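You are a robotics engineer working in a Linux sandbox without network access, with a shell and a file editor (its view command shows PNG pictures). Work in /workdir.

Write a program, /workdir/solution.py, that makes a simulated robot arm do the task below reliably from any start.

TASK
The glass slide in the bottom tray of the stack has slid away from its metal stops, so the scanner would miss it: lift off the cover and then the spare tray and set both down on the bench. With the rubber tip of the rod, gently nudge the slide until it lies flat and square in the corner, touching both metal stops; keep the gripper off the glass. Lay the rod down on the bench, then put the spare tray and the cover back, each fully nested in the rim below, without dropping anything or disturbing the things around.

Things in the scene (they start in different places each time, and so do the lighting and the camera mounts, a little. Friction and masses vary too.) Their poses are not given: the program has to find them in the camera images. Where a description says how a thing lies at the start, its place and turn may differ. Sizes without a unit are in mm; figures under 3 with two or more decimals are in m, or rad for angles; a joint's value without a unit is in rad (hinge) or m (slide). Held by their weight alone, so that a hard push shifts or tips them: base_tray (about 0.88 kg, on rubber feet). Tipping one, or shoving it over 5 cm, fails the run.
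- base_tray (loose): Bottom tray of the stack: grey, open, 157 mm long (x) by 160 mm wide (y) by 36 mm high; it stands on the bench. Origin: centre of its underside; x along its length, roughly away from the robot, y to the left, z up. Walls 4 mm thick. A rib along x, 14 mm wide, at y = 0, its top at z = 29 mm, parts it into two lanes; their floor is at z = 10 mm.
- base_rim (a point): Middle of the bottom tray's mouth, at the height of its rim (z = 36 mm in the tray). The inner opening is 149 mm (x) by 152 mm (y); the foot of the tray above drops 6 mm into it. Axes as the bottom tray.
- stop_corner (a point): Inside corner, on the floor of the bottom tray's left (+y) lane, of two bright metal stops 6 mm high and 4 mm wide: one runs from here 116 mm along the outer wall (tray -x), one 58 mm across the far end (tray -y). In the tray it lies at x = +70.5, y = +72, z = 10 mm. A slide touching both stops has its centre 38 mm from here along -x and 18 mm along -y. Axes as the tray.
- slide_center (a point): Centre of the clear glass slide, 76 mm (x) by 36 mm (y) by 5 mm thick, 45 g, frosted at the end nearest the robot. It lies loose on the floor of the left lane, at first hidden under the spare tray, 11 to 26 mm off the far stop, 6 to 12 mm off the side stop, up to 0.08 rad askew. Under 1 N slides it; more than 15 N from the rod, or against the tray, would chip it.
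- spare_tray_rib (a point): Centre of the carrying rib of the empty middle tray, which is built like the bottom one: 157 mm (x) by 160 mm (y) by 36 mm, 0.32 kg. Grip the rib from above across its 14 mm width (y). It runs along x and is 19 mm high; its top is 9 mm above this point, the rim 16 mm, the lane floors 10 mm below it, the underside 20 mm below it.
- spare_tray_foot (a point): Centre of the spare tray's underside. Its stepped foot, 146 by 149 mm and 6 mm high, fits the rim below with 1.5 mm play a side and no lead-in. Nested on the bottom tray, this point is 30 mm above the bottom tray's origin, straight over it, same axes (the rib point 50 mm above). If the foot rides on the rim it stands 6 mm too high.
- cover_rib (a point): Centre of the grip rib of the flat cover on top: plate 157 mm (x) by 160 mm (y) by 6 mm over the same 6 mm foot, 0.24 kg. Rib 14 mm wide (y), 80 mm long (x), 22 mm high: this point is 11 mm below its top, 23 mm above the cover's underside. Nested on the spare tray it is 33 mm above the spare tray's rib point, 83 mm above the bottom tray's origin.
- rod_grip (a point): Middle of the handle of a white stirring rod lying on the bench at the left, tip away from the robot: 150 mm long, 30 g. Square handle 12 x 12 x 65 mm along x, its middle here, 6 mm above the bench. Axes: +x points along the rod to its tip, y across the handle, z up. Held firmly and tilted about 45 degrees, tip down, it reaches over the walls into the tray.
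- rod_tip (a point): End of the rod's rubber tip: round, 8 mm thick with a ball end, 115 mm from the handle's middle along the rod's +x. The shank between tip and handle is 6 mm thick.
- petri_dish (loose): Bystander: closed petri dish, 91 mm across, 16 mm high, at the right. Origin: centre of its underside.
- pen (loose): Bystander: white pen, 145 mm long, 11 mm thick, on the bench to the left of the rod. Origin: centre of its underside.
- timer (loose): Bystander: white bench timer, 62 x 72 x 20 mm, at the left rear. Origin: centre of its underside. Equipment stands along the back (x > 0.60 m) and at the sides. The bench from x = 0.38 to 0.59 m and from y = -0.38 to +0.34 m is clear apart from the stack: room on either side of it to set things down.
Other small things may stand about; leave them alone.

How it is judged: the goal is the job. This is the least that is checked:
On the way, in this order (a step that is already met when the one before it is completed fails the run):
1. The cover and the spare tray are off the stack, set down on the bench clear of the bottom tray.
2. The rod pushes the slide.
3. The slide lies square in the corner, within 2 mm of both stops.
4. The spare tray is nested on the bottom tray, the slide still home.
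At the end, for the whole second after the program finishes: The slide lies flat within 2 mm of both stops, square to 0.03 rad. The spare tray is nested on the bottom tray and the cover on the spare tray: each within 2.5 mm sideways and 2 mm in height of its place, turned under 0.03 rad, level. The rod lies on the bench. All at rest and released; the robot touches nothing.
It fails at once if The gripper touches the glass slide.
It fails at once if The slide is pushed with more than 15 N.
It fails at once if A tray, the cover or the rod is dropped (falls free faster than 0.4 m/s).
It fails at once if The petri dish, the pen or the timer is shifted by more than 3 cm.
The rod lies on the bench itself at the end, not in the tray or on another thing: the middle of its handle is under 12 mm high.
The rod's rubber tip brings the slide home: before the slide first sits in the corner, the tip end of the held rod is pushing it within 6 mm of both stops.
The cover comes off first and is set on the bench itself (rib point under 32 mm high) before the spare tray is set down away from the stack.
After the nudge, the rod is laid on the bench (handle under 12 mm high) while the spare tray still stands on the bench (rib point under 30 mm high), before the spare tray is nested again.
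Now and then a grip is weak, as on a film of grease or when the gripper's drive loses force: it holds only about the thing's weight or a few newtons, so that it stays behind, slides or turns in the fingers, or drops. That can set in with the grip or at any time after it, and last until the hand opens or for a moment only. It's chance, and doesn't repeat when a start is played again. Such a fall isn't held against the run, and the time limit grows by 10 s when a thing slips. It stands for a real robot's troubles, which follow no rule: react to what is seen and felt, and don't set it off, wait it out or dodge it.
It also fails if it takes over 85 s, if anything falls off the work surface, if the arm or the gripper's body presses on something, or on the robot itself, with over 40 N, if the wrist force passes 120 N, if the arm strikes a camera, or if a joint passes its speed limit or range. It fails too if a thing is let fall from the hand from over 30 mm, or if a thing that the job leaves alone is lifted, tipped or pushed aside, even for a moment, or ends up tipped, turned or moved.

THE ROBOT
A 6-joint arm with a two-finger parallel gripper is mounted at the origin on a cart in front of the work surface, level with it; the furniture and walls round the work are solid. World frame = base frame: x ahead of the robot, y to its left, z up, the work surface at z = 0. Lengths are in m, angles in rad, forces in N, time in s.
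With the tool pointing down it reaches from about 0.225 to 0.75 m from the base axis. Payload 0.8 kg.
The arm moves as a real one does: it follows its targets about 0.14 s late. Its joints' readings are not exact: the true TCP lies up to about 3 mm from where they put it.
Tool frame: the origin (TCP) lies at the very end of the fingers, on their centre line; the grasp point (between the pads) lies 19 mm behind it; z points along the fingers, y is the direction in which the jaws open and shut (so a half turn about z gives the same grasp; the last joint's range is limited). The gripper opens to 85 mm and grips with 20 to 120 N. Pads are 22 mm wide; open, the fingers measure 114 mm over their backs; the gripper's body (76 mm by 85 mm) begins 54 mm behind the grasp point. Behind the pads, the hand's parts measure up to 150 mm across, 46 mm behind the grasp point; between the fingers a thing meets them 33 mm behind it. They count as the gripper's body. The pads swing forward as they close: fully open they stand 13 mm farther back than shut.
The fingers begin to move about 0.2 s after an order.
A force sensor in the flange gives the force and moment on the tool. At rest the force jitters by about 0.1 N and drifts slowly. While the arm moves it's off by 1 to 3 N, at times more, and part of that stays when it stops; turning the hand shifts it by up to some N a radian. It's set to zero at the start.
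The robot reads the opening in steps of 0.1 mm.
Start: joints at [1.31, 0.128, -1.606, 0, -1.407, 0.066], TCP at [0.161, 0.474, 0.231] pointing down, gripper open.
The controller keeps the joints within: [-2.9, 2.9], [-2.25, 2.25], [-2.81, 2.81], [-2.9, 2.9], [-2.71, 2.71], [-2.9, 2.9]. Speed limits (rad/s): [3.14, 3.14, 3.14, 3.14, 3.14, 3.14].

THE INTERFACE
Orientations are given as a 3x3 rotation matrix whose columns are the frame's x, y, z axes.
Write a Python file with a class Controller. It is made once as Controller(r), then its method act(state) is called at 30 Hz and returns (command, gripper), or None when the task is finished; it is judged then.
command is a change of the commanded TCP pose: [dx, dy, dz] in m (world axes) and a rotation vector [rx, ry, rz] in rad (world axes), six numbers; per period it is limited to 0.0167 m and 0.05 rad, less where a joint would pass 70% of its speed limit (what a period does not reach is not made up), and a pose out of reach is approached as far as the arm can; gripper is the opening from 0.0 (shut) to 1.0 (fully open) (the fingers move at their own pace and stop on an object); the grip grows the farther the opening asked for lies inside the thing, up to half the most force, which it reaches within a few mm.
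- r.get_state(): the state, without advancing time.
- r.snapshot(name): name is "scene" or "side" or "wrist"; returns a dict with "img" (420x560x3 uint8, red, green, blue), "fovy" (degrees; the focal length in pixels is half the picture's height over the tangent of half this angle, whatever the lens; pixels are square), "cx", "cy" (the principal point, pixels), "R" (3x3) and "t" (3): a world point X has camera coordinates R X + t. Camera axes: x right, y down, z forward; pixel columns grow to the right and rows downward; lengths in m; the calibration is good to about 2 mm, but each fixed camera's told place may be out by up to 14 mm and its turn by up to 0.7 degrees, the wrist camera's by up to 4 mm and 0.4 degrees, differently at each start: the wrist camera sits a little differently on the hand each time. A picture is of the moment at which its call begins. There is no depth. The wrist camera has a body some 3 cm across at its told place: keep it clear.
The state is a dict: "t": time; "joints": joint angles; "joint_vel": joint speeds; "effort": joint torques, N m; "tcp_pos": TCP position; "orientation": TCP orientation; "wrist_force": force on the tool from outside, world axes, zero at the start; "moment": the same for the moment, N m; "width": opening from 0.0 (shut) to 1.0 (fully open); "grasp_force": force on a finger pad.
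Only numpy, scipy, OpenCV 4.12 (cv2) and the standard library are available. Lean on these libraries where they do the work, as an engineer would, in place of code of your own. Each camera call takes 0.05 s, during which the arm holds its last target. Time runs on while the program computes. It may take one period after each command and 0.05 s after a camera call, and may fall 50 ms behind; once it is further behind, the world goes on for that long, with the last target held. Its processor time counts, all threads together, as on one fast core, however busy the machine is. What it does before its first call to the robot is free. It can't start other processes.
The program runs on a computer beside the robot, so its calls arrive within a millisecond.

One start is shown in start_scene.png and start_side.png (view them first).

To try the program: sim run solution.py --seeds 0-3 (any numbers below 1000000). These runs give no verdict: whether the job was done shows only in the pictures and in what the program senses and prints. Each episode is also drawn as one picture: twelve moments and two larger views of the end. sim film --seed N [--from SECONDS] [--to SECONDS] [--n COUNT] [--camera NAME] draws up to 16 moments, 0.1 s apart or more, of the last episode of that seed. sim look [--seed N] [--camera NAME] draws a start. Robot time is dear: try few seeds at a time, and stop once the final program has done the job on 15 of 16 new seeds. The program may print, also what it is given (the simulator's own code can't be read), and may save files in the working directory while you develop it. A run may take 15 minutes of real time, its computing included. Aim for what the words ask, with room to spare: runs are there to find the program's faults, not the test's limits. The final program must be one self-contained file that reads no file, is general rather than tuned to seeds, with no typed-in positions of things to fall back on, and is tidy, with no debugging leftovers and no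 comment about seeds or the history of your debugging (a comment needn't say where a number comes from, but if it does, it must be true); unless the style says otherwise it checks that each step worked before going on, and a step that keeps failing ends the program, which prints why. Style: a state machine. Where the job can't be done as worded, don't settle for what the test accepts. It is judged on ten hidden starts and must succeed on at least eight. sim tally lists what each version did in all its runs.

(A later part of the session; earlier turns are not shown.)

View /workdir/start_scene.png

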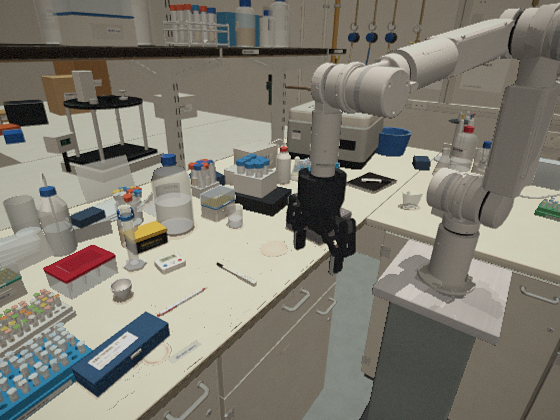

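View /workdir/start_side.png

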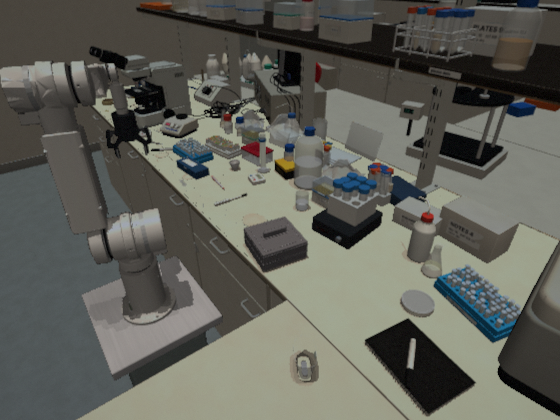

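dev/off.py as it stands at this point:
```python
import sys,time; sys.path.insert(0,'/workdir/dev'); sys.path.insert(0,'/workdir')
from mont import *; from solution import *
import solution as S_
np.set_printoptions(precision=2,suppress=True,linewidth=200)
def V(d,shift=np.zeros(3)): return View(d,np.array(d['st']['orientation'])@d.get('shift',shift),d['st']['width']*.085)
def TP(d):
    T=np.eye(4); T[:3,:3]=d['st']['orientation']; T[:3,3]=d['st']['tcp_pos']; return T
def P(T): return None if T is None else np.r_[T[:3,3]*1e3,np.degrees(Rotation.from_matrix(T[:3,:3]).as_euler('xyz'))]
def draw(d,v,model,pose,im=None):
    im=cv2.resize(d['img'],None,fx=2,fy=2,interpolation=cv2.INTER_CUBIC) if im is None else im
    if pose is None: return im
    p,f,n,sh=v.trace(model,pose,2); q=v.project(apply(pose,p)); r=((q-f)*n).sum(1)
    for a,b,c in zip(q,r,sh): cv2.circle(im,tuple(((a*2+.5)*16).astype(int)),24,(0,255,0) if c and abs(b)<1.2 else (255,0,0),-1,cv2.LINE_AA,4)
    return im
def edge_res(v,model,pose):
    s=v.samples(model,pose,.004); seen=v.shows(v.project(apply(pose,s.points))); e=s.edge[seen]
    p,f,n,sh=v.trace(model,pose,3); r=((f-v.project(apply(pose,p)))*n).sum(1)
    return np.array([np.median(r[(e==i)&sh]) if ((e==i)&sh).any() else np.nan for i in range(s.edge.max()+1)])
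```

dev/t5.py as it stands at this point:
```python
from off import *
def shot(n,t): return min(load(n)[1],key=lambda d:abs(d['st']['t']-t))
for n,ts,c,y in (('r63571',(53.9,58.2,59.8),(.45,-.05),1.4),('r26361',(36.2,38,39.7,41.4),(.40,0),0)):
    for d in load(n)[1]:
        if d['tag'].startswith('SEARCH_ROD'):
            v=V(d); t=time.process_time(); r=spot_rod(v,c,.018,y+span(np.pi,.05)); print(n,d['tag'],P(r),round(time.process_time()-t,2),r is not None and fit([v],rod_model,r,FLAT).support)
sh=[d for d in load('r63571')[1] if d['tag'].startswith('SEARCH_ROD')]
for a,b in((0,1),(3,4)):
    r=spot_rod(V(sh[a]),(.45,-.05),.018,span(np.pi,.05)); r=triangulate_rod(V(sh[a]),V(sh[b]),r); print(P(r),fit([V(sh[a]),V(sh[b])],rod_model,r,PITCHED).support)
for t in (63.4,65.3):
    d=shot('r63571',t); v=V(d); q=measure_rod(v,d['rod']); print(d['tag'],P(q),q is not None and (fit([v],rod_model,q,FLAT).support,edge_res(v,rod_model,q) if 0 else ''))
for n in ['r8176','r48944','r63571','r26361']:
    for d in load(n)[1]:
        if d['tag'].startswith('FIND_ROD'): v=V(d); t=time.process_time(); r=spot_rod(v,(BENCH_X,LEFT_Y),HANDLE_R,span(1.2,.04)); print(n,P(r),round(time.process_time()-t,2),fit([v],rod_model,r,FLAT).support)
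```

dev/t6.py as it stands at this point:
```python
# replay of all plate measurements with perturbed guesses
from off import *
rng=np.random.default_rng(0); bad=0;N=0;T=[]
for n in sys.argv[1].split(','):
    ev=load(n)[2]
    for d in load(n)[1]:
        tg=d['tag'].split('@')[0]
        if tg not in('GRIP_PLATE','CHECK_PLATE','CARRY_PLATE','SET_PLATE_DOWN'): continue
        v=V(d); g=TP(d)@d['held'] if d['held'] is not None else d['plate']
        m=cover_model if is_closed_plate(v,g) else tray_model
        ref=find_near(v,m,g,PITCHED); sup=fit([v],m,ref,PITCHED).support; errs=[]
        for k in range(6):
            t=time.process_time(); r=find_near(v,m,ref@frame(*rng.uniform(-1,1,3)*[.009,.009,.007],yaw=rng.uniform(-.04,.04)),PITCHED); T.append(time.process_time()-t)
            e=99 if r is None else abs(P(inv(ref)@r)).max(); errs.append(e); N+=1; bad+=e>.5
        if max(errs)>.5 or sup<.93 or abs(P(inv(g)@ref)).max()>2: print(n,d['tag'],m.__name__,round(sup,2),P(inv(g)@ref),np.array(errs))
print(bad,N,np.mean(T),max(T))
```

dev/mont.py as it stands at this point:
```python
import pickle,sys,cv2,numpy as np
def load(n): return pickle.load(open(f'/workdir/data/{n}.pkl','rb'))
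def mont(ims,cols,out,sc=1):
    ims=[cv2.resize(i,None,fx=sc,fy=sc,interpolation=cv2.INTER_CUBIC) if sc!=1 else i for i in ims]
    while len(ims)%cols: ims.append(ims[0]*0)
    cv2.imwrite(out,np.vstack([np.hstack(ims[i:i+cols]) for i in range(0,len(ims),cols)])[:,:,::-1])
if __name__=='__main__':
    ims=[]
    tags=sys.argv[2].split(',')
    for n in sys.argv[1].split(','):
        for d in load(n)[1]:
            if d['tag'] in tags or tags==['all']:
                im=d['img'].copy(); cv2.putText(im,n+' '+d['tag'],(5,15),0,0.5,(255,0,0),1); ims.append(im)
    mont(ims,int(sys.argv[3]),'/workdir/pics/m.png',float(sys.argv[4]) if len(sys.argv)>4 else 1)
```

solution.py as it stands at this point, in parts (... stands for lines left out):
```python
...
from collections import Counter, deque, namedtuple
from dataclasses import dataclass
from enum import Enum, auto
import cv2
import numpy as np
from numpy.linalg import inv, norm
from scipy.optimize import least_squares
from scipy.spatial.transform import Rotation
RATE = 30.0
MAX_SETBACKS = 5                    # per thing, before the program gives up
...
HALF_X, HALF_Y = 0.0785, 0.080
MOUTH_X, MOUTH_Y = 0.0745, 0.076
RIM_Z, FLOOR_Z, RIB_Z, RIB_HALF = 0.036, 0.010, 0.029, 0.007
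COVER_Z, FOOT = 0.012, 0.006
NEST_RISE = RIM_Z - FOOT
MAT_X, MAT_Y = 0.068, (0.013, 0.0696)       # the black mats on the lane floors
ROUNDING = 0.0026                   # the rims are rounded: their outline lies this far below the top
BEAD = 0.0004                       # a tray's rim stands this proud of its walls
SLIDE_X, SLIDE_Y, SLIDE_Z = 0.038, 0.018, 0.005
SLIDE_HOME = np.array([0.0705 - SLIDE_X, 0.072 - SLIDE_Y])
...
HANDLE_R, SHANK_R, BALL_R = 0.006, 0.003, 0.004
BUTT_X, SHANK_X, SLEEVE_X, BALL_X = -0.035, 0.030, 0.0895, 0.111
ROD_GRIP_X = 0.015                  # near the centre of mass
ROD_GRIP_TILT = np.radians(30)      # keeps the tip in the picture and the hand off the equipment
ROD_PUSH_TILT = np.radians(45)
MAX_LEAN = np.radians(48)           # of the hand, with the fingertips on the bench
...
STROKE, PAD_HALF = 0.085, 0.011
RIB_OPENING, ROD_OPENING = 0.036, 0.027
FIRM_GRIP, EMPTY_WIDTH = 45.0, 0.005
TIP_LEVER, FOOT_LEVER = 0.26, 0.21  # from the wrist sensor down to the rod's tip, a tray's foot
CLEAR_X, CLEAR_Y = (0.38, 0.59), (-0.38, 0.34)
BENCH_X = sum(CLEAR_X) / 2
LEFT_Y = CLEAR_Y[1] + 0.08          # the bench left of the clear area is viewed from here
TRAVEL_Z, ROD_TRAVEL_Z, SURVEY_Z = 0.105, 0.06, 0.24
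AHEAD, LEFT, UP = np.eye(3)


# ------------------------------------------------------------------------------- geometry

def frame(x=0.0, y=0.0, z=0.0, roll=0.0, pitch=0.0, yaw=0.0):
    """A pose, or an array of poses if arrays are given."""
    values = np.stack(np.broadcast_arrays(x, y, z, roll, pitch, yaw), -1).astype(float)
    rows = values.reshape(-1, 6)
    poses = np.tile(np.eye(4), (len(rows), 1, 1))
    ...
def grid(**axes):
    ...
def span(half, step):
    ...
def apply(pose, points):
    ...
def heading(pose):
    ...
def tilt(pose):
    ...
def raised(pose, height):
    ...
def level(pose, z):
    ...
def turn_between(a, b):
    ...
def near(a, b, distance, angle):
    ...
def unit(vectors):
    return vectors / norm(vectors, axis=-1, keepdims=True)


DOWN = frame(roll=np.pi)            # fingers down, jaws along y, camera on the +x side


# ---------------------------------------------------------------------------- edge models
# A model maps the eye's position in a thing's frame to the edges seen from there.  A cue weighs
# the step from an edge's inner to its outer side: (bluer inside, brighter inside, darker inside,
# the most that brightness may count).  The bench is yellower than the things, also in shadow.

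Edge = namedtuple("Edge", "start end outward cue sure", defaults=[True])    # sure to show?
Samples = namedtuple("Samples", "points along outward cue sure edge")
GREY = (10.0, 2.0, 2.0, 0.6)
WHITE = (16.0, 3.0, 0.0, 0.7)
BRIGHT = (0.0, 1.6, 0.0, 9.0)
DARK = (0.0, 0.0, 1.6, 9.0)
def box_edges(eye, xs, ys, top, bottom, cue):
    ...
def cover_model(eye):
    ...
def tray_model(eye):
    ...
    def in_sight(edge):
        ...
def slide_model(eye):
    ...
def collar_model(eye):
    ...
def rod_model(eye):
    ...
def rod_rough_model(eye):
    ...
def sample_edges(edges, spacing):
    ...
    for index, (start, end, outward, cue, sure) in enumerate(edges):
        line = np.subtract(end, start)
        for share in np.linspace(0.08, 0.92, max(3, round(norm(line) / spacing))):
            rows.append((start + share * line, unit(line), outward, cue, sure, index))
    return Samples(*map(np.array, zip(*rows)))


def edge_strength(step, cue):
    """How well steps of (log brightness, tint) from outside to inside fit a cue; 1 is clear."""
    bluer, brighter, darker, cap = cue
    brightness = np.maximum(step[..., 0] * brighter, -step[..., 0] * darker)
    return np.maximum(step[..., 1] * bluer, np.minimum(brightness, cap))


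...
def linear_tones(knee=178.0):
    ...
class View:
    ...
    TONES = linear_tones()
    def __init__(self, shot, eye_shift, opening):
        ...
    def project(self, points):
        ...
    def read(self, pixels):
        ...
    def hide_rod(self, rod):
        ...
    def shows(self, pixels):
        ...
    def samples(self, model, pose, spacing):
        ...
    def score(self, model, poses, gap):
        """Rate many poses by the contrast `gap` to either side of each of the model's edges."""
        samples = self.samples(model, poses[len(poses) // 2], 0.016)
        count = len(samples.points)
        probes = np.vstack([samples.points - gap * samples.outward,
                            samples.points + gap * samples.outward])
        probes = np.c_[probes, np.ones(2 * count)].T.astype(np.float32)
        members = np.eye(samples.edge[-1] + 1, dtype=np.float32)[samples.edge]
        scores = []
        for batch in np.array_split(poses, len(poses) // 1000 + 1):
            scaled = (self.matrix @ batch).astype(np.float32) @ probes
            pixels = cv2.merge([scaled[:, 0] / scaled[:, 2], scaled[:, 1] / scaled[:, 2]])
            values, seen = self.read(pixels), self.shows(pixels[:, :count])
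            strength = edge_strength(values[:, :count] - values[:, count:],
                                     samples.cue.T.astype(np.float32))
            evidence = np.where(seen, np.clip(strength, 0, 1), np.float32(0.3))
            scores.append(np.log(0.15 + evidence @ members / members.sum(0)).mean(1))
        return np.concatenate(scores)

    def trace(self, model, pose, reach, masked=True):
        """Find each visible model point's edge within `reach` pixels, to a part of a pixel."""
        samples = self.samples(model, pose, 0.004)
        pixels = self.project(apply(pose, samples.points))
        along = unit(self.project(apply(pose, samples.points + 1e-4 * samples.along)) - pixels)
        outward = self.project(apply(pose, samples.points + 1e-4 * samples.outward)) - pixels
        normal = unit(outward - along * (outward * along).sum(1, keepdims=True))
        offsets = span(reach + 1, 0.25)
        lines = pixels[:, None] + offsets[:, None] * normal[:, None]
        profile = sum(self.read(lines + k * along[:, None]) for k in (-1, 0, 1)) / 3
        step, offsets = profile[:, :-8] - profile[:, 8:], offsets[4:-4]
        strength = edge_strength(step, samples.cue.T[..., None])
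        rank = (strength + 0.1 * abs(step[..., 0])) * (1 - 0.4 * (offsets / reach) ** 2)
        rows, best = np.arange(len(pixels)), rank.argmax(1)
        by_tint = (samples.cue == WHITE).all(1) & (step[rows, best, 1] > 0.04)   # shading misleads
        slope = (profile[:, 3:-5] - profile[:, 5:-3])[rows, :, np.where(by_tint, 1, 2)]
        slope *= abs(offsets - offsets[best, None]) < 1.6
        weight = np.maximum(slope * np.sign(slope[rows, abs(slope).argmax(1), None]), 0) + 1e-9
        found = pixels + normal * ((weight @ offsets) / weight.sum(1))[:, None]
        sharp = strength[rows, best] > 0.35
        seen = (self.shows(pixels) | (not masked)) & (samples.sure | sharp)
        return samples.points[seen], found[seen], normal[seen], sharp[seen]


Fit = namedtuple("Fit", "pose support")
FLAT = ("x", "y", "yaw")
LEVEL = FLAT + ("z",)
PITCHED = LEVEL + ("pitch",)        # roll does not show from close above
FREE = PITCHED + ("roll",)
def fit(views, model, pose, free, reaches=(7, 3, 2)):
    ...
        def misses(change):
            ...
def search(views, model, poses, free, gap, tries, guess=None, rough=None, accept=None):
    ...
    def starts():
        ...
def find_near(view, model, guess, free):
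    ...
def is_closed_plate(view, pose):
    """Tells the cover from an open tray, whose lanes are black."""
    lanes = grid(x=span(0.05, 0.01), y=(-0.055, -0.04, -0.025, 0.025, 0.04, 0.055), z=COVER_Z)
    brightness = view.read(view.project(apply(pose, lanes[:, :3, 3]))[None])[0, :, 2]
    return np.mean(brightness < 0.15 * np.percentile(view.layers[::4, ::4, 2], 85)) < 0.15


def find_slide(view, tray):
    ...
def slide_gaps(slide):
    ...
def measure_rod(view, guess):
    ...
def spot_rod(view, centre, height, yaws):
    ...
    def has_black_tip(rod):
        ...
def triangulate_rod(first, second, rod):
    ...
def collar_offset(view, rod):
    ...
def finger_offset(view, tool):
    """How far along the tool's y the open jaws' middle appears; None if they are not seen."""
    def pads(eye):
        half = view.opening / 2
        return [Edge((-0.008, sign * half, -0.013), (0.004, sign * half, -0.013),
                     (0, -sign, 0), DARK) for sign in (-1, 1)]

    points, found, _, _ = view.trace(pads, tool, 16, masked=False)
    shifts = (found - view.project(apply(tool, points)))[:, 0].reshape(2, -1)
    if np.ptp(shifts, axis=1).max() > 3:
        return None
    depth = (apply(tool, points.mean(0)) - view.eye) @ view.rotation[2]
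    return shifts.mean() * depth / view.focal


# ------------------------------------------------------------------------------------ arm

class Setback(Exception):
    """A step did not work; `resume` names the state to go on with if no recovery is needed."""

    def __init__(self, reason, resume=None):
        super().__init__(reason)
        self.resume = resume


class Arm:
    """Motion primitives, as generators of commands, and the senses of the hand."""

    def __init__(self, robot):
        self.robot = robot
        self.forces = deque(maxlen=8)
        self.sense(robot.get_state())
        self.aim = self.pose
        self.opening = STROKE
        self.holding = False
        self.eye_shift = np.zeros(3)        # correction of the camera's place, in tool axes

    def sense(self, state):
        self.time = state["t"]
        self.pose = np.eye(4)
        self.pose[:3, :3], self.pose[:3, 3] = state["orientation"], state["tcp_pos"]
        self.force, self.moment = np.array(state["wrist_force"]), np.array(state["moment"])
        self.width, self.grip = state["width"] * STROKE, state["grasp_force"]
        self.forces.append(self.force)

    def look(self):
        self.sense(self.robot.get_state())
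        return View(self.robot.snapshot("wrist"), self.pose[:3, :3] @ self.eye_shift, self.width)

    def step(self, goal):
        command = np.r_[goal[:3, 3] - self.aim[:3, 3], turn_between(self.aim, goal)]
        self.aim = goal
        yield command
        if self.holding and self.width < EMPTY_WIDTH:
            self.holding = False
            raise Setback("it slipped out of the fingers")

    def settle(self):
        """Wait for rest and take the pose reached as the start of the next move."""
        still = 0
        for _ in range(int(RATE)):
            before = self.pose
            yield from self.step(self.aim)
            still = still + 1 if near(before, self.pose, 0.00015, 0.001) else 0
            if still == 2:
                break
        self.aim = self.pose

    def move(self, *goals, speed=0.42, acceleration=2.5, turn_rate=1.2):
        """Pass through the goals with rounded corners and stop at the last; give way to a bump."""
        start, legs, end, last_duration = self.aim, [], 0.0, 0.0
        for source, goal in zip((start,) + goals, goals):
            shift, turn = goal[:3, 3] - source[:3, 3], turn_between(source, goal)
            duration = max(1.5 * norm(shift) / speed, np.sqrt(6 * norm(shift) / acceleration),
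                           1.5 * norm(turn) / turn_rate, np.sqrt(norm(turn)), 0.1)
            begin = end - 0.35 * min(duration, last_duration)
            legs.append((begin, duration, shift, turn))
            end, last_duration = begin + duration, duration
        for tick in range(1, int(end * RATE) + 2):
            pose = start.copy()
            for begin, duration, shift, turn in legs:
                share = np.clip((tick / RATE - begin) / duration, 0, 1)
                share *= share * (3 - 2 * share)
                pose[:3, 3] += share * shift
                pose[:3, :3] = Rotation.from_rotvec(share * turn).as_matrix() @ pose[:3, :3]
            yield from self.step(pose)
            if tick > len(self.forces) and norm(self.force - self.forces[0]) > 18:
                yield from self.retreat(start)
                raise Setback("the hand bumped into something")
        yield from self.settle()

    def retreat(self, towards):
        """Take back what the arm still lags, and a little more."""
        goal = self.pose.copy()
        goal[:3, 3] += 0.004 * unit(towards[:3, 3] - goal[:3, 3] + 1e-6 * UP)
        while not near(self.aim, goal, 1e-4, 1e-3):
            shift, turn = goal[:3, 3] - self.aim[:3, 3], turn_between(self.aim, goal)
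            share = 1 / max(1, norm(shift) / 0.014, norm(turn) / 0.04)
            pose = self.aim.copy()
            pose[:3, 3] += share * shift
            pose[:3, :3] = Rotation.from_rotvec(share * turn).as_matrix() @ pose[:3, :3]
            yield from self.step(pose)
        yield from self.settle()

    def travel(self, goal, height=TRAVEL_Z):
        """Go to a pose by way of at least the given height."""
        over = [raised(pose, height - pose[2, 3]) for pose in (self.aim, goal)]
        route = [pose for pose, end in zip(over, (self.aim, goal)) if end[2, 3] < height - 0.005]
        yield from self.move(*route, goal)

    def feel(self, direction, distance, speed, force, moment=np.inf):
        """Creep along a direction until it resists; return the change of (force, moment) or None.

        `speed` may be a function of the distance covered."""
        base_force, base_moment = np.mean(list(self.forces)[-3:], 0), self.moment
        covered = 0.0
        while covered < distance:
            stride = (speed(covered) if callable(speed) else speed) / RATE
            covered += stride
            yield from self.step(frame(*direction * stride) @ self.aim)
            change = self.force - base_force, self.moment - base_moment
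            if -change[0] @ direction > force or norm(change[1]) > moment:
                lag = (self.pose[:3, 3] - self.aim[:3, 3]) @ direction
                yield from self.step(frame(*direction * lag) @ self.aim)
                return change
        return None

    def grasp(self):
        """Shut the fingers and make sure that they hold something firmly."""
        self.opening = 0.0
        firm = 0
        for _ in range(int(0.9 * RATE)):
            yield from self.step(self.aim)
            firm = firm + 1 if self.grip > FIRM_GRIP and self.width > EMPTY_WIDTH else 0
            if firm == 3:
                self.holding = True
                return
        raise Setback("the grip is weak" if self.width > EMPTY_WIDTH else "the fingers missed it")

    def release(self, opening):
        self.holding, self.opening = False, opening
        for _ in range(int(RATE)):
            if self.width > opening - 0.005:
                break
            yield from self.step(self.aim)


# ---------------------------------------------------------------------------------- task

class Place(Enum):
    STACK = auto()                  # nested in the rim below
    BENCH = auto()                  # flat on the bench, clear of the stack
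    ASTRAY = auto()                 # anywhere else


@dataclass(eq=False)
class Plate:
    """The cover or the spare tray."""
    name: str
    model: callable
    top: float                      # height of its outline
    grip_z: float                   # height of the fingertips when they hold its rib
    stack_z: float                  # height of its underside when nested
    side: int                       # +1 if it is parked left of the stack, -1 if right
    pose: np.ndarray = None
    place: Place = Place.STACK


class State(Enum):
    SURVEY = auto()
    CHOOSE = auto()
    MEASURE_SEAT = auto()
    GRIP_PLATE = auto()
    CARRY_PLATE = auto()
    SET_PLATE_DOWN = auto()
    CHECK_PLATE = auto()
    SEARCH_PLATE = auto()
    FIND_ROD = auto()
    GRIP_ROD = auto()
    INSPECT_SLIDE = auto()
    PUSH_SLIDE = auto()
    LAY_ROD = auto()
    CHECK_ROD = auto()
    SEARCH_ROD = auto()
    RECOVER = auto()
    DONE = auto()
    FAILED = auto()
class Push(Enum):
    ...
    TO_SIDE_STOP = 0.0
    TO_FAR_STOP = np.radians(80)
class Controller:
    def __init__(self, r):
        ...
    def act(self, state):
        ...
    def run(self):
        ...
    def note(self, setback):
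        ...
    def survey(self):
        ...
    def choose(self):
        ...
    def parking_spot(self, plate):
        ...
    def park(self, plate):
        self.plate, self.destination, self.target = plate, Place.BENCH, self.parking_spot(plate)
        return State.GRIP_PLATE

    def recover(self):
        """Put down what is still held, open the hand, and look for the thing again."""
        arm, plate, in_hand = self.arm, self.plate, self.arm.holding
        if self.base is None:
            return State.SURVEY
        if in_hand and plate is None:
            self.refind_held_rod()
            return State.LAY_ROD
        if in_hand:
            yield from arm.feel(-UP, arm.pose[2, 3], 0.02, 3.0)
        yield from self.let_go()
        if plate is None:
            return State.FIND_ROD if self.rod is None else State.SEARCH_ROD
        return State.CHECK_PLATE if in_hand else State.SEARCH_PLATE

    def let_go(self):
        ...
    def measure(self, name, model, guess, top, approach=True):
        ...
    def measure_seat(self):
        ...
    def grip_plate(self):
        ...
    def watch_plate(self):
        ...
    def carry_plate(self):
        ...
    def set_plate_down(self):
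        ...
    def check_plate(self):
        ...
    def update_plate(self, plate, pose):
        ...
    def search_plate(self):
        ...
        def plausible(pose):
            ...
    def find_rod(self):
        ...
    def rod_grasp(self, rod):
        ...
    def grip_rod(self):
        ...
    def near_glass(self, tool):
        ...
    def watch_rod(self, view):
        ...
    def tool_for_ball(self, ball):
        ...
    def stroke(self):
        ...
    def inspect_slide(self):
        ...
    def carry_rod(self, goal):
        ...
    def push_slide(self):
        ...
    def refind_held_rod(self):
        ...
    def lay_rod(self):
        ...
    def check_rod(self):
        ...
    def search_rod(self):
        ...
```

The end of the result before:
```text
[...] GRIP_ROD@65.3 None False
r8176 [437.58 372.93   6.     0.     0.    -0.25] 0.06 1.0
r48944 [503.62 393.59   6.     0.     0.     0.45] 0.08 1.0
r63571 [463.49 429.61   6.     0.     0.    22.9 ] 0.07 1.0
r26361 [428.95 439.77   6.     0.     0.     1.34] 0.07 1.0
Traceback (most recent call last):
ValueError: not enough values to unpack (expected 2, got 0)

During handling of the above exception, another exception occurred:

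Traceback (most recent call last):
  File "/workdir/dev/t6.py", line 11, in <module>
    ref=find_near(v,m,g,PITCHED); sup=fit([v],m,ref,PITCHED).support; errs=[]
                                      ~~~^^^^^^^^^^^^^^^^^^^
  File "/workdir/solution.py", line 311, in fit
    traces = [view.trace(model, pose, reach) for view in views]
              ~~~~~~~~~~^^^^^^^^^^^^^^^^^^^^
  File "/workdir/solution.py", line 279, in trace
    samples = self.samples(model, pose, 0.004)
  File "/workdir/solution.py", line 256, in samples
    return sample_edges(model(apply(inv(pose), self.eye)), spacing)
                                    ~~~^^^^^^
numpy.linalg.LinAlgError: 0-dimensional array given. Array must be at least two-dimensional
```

```bash
cd /workdir/dev; cat > t7.py <<'E'
from off import *
def shot(n,t): return min(load(n)[1],key=lambda d:abs(d['st']['t']-t))
ims=[]
for t in (63.4,65.3):
    d=shot('r63571',t); v=V(d); q=fit([v],rod_model,d['rod'],FLAT).pose
    p,f,n,sh=v.trace(rod_model,q,3); r=((f-v.project(apply(q,p)))*n).sum(1); print(np.c_[p[:,0]*1e3,p[:,1]*1e3,r,sh].T.round(1))
    ims.append(draw(d,v,rod_model,q)[:600,360:760])
mont(ims,2,'/workdir/pics/m.png',1.5)
for n in 'r8176,r48944,r63571,r26361,r37149'.split(','):
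    o=[]
    for d in load(n)[1]:
        if d['tag'].split('@')[0] not in('GRIP_PLATE','CHECK_PLATE','SEARCH_PLATE'): continue
        v=V(d); lanes = grid(x=span(0.05, 0.01), y=(-0.055, -0.04, -0.025, 0.025, 0.04, 0.055), z=COVER_Z)
        b=v.read(v.project(apply(d['plate'],lanes[:,:3,3]))[None])[0,:,2]; L=np.percentile(v.layers[::4,::4,2],85)
        o.append('%d/%d/%d'%(np.percentile(b,15),np.percentile(b,70),L))
    print(n,*o)
E
python3 t7.py
```

View /workdir/pics/m.png

```text
[[ 89.5  89.5  89.5  21.2  24.8  21.2  24.8  34.8  38.3  41.9  45.5  49.   52.6  56.2  59.8  63.3  66.9  70.5  74.   77.6  81.2  84.7  34.8  38.3  41.9  45.5  49.   52.6  56.2  59.8  63.3  66.9
   70.5  74.   77.6  81.2  84.7  91.2  95.7 100.2 104.8 109.3  91.2  95.7 100.2 104.8 109.3]
 [ -1.2   0.1   1.4   6.2   6.2  -6.2  -6.2   3.    3.    3.    3.    3.    3.    3.    3.    3.    3.    3.    3.    3.    3.    3.   -3.   -3.   -3.   -3.   -3.   -3.   -3.   -3.   -3.   -3.
   -3.   -3.   -3.   -3.   -3.    4.    4.    4.    4.    4.   -4.   -4.   -4.   -4.   -4. ]
 [ -0.    0.1  -0.1  -0.5  -0.6  -0.5  -0.7  -0.2  -0.3  -0.2  -0.3  -0.3  -0.5  -0.8  -0.6  -0.6  -0.5  -0.2  -0.2  -0.2  -0.2  -0.1  -0.5  -0.5  -0.4  -0.5  -0.4  -0.8  -0.9  -0.9  -0.7  -0.6
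   -0.4  -0.3  -0.2  -0.1  -0.2  -1.1   0.8   0.6   0.5   0.5   0.7   2.3   1.7   0.8   0.9]
 [  1.    1.    1.    1.    1.    1.    1.    1.    1.    1.    1.    1.    1.    1.    1.    1.    1.    1.    1.    1.    1.    1.    1.    1.    1.    1.    1.    1.    1.    1.    1.    1.
    1.    1.    1.    1.    1.    1.    1.    1.    1.    1.    1.    1.    1.    1.    1. ]]
[[ 89.5  89.5  89.5  24.8  24.8  34.8  38.3  41.9  45.5  49.   52.6  56.2  59.8  63.3  66.9  70.5  74.   77.6  81.2  84.7  34.8  38.3  41.9  45.5  49.   52.6  56.2  59.8  63.3  66.9  70.5  74.
   77.6  81.2  84.7  91.2  95.7 100.2 104.8 109.3  91.2  95.7 100.2 104.8 109.3]
 [ -1.1   0.1   1.4   6.3  -6.3   3.    3.    3.    3.    3.    3.    3.    3.    3.    3.    3.    3.    3.    3.    3.   -3.   -3.   -3.   -3.   -3.   -3.   -3.   -3.   -3.   -3.   -3.   -3.
   -3.   -3.   -3.    4.    4.    4.    4.    4.   -4.   -4.   -4.   -4.   -4. ]
 [ -0.6  -0.    0.2   0.4  -1.5   1.2   0.7   0.4  -0.1  -0.4  -0.9  -1.2   0.3  -0.1  -0.4  -0.8  -1.1  -1.5  -1.9  -2.3  -0.9   1.6   0.7   1.1  -0.5   2.7   1.4  -2.8  -2.6  -1.4   2.2  -2.9
   -2.8  -2.4   1.4   0.8   2.4   2.1   1.7   1.3   0.5  -0.1  -0.6  -0.1   0.1]
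 [  1.    1.    1.    0.    0.    1.    1.    1.    1.    1.    1.    1.    1.    1.    1.    1.    1.    1.    1.    1.    1.    1.    1.    0.    1.    0.    0.    0.    0.    0.    1.    1.
    1.    1.    1.    1.    1.    1.    1.    1.    1.    1.    1.    1.    1. ]]
r8176 61/140/245 61/138/243 21/39/261 20/39/261 20/39/261 20/39/261 59/139/244 63/140/245
r48944 56/126/232 55/129/231 20/38/264 20/38/264 20/37/264 20/38/264 51/129/231 59/128/233
r63571 58/132/226 119/216/218 15/249/251 66/149/251 58/134/229 28/30/261 29/31/263 25/30/261 26/30/261 29/31/263 27/31/261 25/30/261 26/30/263
r26361 65/150/264 47/171/265 16/37/264 16/252/255 17/260/262 17/36/262 17/37/265
r37149 48/135/265 27/134/265 18/30/265 23/31/265 18/29/265 19/29/265 23/31/265 19/29/265 17/29/265 23/33/265 19/29/265 19/29/265 24/32/265 19/30/265 18/29/265
```

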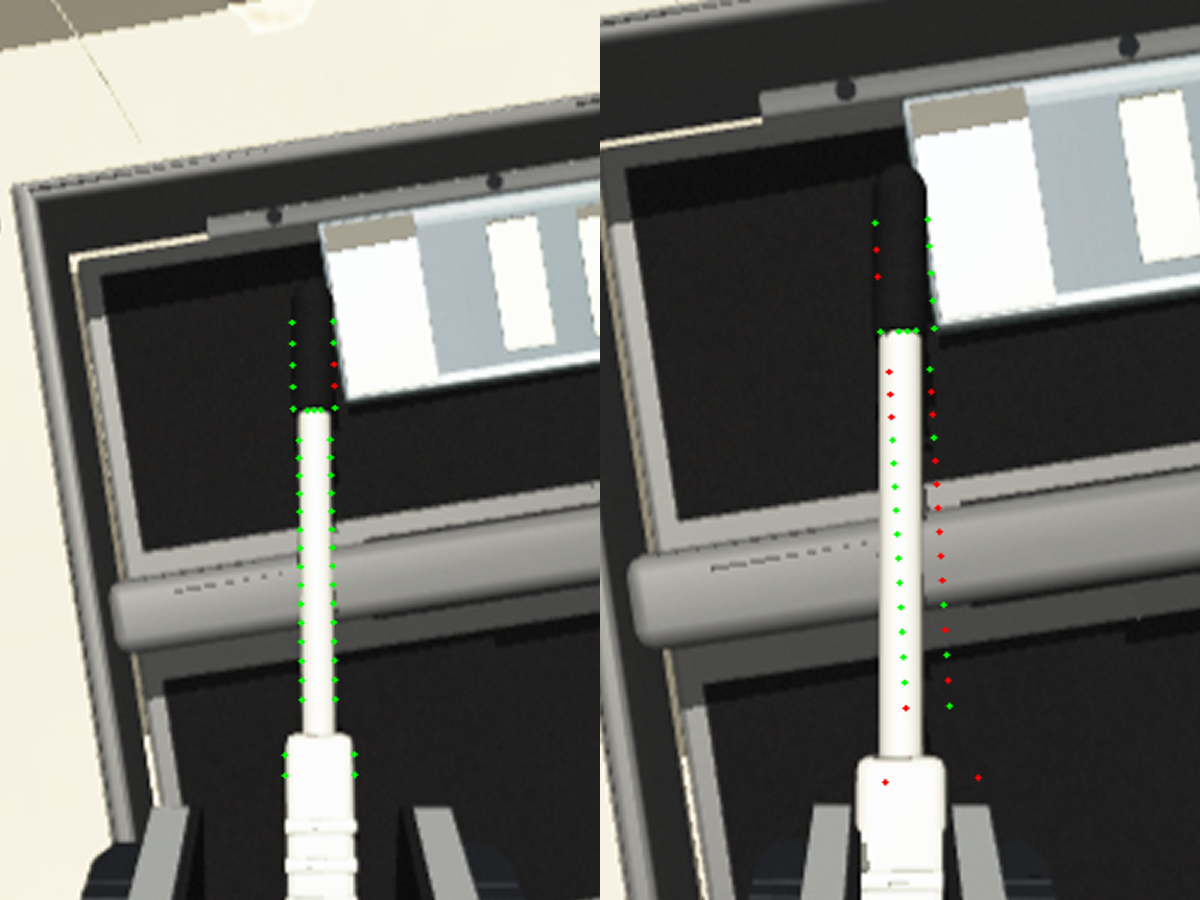

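```bash
cd /workdir; cat > dev/ed.py <<'E'
s=open('/workdir/solution.py').read()
def R(a,b):
    global s
    assert s.count(a)==1,(s.count(a),a)
    s=s.replace(a,b); open('/workdir/solution.py','w').write(s)
def B(a,b,new):
    global s
    i=s.index(a); j=s.index(b,i); s=s[:i]+new+s[j:]; open('/workdir/solution.py','w').write(s)
E
cd dev; python3 - <<'E'
from ed import *
B("def edge_strength","# ----------",'''def edge_strength(inner, outer, cue):
    """How well the layers to either side of an edge fit its cue; 1 is a clear edge."""
    bluer, brighter, darker, cap = cue
    brightness, tint = inner[..., 0] - outer[..., 0], inner[..., 1] - outer[..., 1]
    not_black = np.clip((outer[..., 2] - 30) / 25, 0, 1)            # black has no tint to go by
    return np.maximum(tint * bluer * not_black,
                      np.minimum(np.maximum(brightness * brighter, -brightness * darker), cap))


''')
R("""edge_strength(values[:, :count] - values[:, count:],
                                     samples""","""edge_strength(values[:, :count], values[:, count:],
                                     samples""")
R("""        step, offsets = profile[:, :-8] - profile[:, 8:], offsets[4:-4]
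        strength = edge_strength(step, samples.cue.T[..., None])
        rank = (strength + 0.1 * abs(step[..., 0])) * (1 - 0.4 * (offsets / reach) ** 2)
""","""        inner, outer, offsets = profile[:, :-8], profile[:, 8:], offsets[4:-4]
        step, strength = inner - outer, edge_strength(inner, outer, samples.cue.T[..., None])
        rank = np.tanh(strength / 1.6) * (1.6 + 0.7 * abs(step[..., 0]))
        rank *= 1 - 0.4 * (offsets / reach) ** 2
""")
R("""        by_tint = (samples.cue == WHITE).all(1) & (step[rows, best, 1] > 0.04)   # shading misleads
""","""        on_bench = (step[rows, best, 1] > 0.04) & (step[rows, best, 0] < 1.0)
        by_tint = (samples.cue == WHITE).all(1) & on_bench      # there the rod's shading misleads
""")
R("return np.mean(brightness < 0.15 * np.percentile(view.layers[::4, ::4, 2], 85)) < 0.15","return np.percentile(brightness, 75) > 0.2 * np.percentile(view.layers[::4, ::4, 2], 85)")
R("""            evidence = np.where(seen, np.clip(strength, 0, 1), np.float32(0.3))
""","""            evidence = np.where(seen, np.clip(strength, floor, 1), np.float32(0.3))
""")
R("""        scores = []
        for batch""","""        floor, scores = np.where(samples.sure, 0, 0.6).astype(np.float32), []
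        for batch""")
E
OMP_NUM_THREADS=1 python3 t5.py;  OMP_NUM_THREADS=1 python3 t6.py r8176,r48944,r63571,r26361,r37149
```

```text
r63571 SEARCH_ROD@55.7 [446.51 -60.88  18.     0.     0.    78.8 ] 1.19 0.9264705882352942
r63571 SEARCH_ROD@56.9 [452.04 -62.79  18.     0.     0.    81.17] 0.85 0.9863013698630136
r63571 SEARCH_ROD@58.5 [446.54 -60.91  18.     0.     0.    78.8 ] 0.64 0.9411764705882353
r63571 SEARCH_ROD@60.0 [446.49 -60.89  18.     0.     0.    78.76] 0.68 0.9558823529411765
r63571 SEARCH_ROD@61.2 [452.41 -62.44  18.     0.     0.    81.3 ] 0.75 1.0
r26361 SEARCH_ROD@36.5 [358.1   -5.38  18.     0.     0.     6.06] 1.37 0.9242424242424242
r26361 SEARCH_ROD@38.2 [358.07  -5.41  18.     0.     0.     6.12] 0.62 0.9696969696969697
r26361 SEARCH_ROD@39.9 [358.12  -5.41  18.     0.     0.     6.11] 0.75 0.9545454545454546
r26361 SEARCH_ROD@41.6 [358.1  -5.4  18.    0.    0.    6.1] 0.76 0.9545454545454546
[449.9  -62.35  37.95   0.06   7.38  80.23] 0.9574468085106383
[449.92 -62.37  38.23   0.06   7.56  80.22] 0.9507042253521126
GRIP_ROD@63.5 [452.97 -61.73  38.73   0.23  12.14  80.22] (np.float64(0.9574468085106383), '')
GRIP_ROD@65.3 [452.96 -61.22  38.62   0.13  12.14  79.72] (np.float64(0.9777777777777777), '')
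r8176 [437.58 372.94   6.     0.     0.    -0.26] 0.06 1.0
r48944 [503.61 393.6    6.     0.     0.     0.45] 0.12 1.0
r63571 [463.48 429.63   6.     0.     0.    22.9 ] 0.13 1.0
r26361 [428.95 439.77   6.     0.     0.     1.34] 0.12 1.0
r8176 CARRY_PLATE@52.3 cover_model 0.91 [ 0.18  0.12 -0.49 -0.   -0.1   0.06] [0.01 0.01 0.11 0.07 0.05 0.43]
r48944 CARRY_PLATE@12.6 tray_model 0.93 [ 0.19  0.09 -0.71 -0.   -0.12  0.05] [0. 0. 0. 0. 0. 0.]
r48944 SET_PLATE_DOWN@46.6 tray_model 0.93 [ 0.02  0.02  0.08 -0.    0.05 -0.02] [0. 0. 0. 0. 0. 0.]
r48944 SET_PLATE_DOWN@54.0 cover_model 0.87 [-0.43  0.02  0.03  0.    0.02 -0.06] [0.   0.   0.   0.   0.   0.01]
r26361 GRIP_PLATE@3.4 cover_model 1.0 [-5.52 -0.22 -0.52 -0.   -0.1   0.13] [0.05 0.02 0.04 0.06 0.08 0.05]
r26361 SET_PLATE_DOWN@7.0 cover_model 0.98 [-0.2  -0.01  0.03  0.    0.03 -0.01] [ 0.02 13.69  0.    0.02  0.    0.01]
r26361 GRIP_PLATE@10.6 tray_model 0.96 [-6.42 -0.2   0.04 -0.   -0.08  0.11] [0.   0.01 0.   0.   0.   0.  ]
r26361 CHECK_PLATE@23.3 tray_model 0.92 [ 0.42  0.3   0.35  0.    0.1  -0.07] [0. 0. 0. 0. 0. 0.]
r37149 GRIP_PLATE@24.1 tray_model 1.0 [-0.04  0.14  8.83 -0.   -0.55  0.03] [0. 0. 0. 0. 0. 0.]
r37149 GRIP_PLATE@37.5 tray_model 1.0 [-0.08  0.17  8.91 -0.   -0.56  0.02] [0. 0. 0. 0. 0. 0.]
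1 420 0.08322374533333333 0.25365619600000144
```

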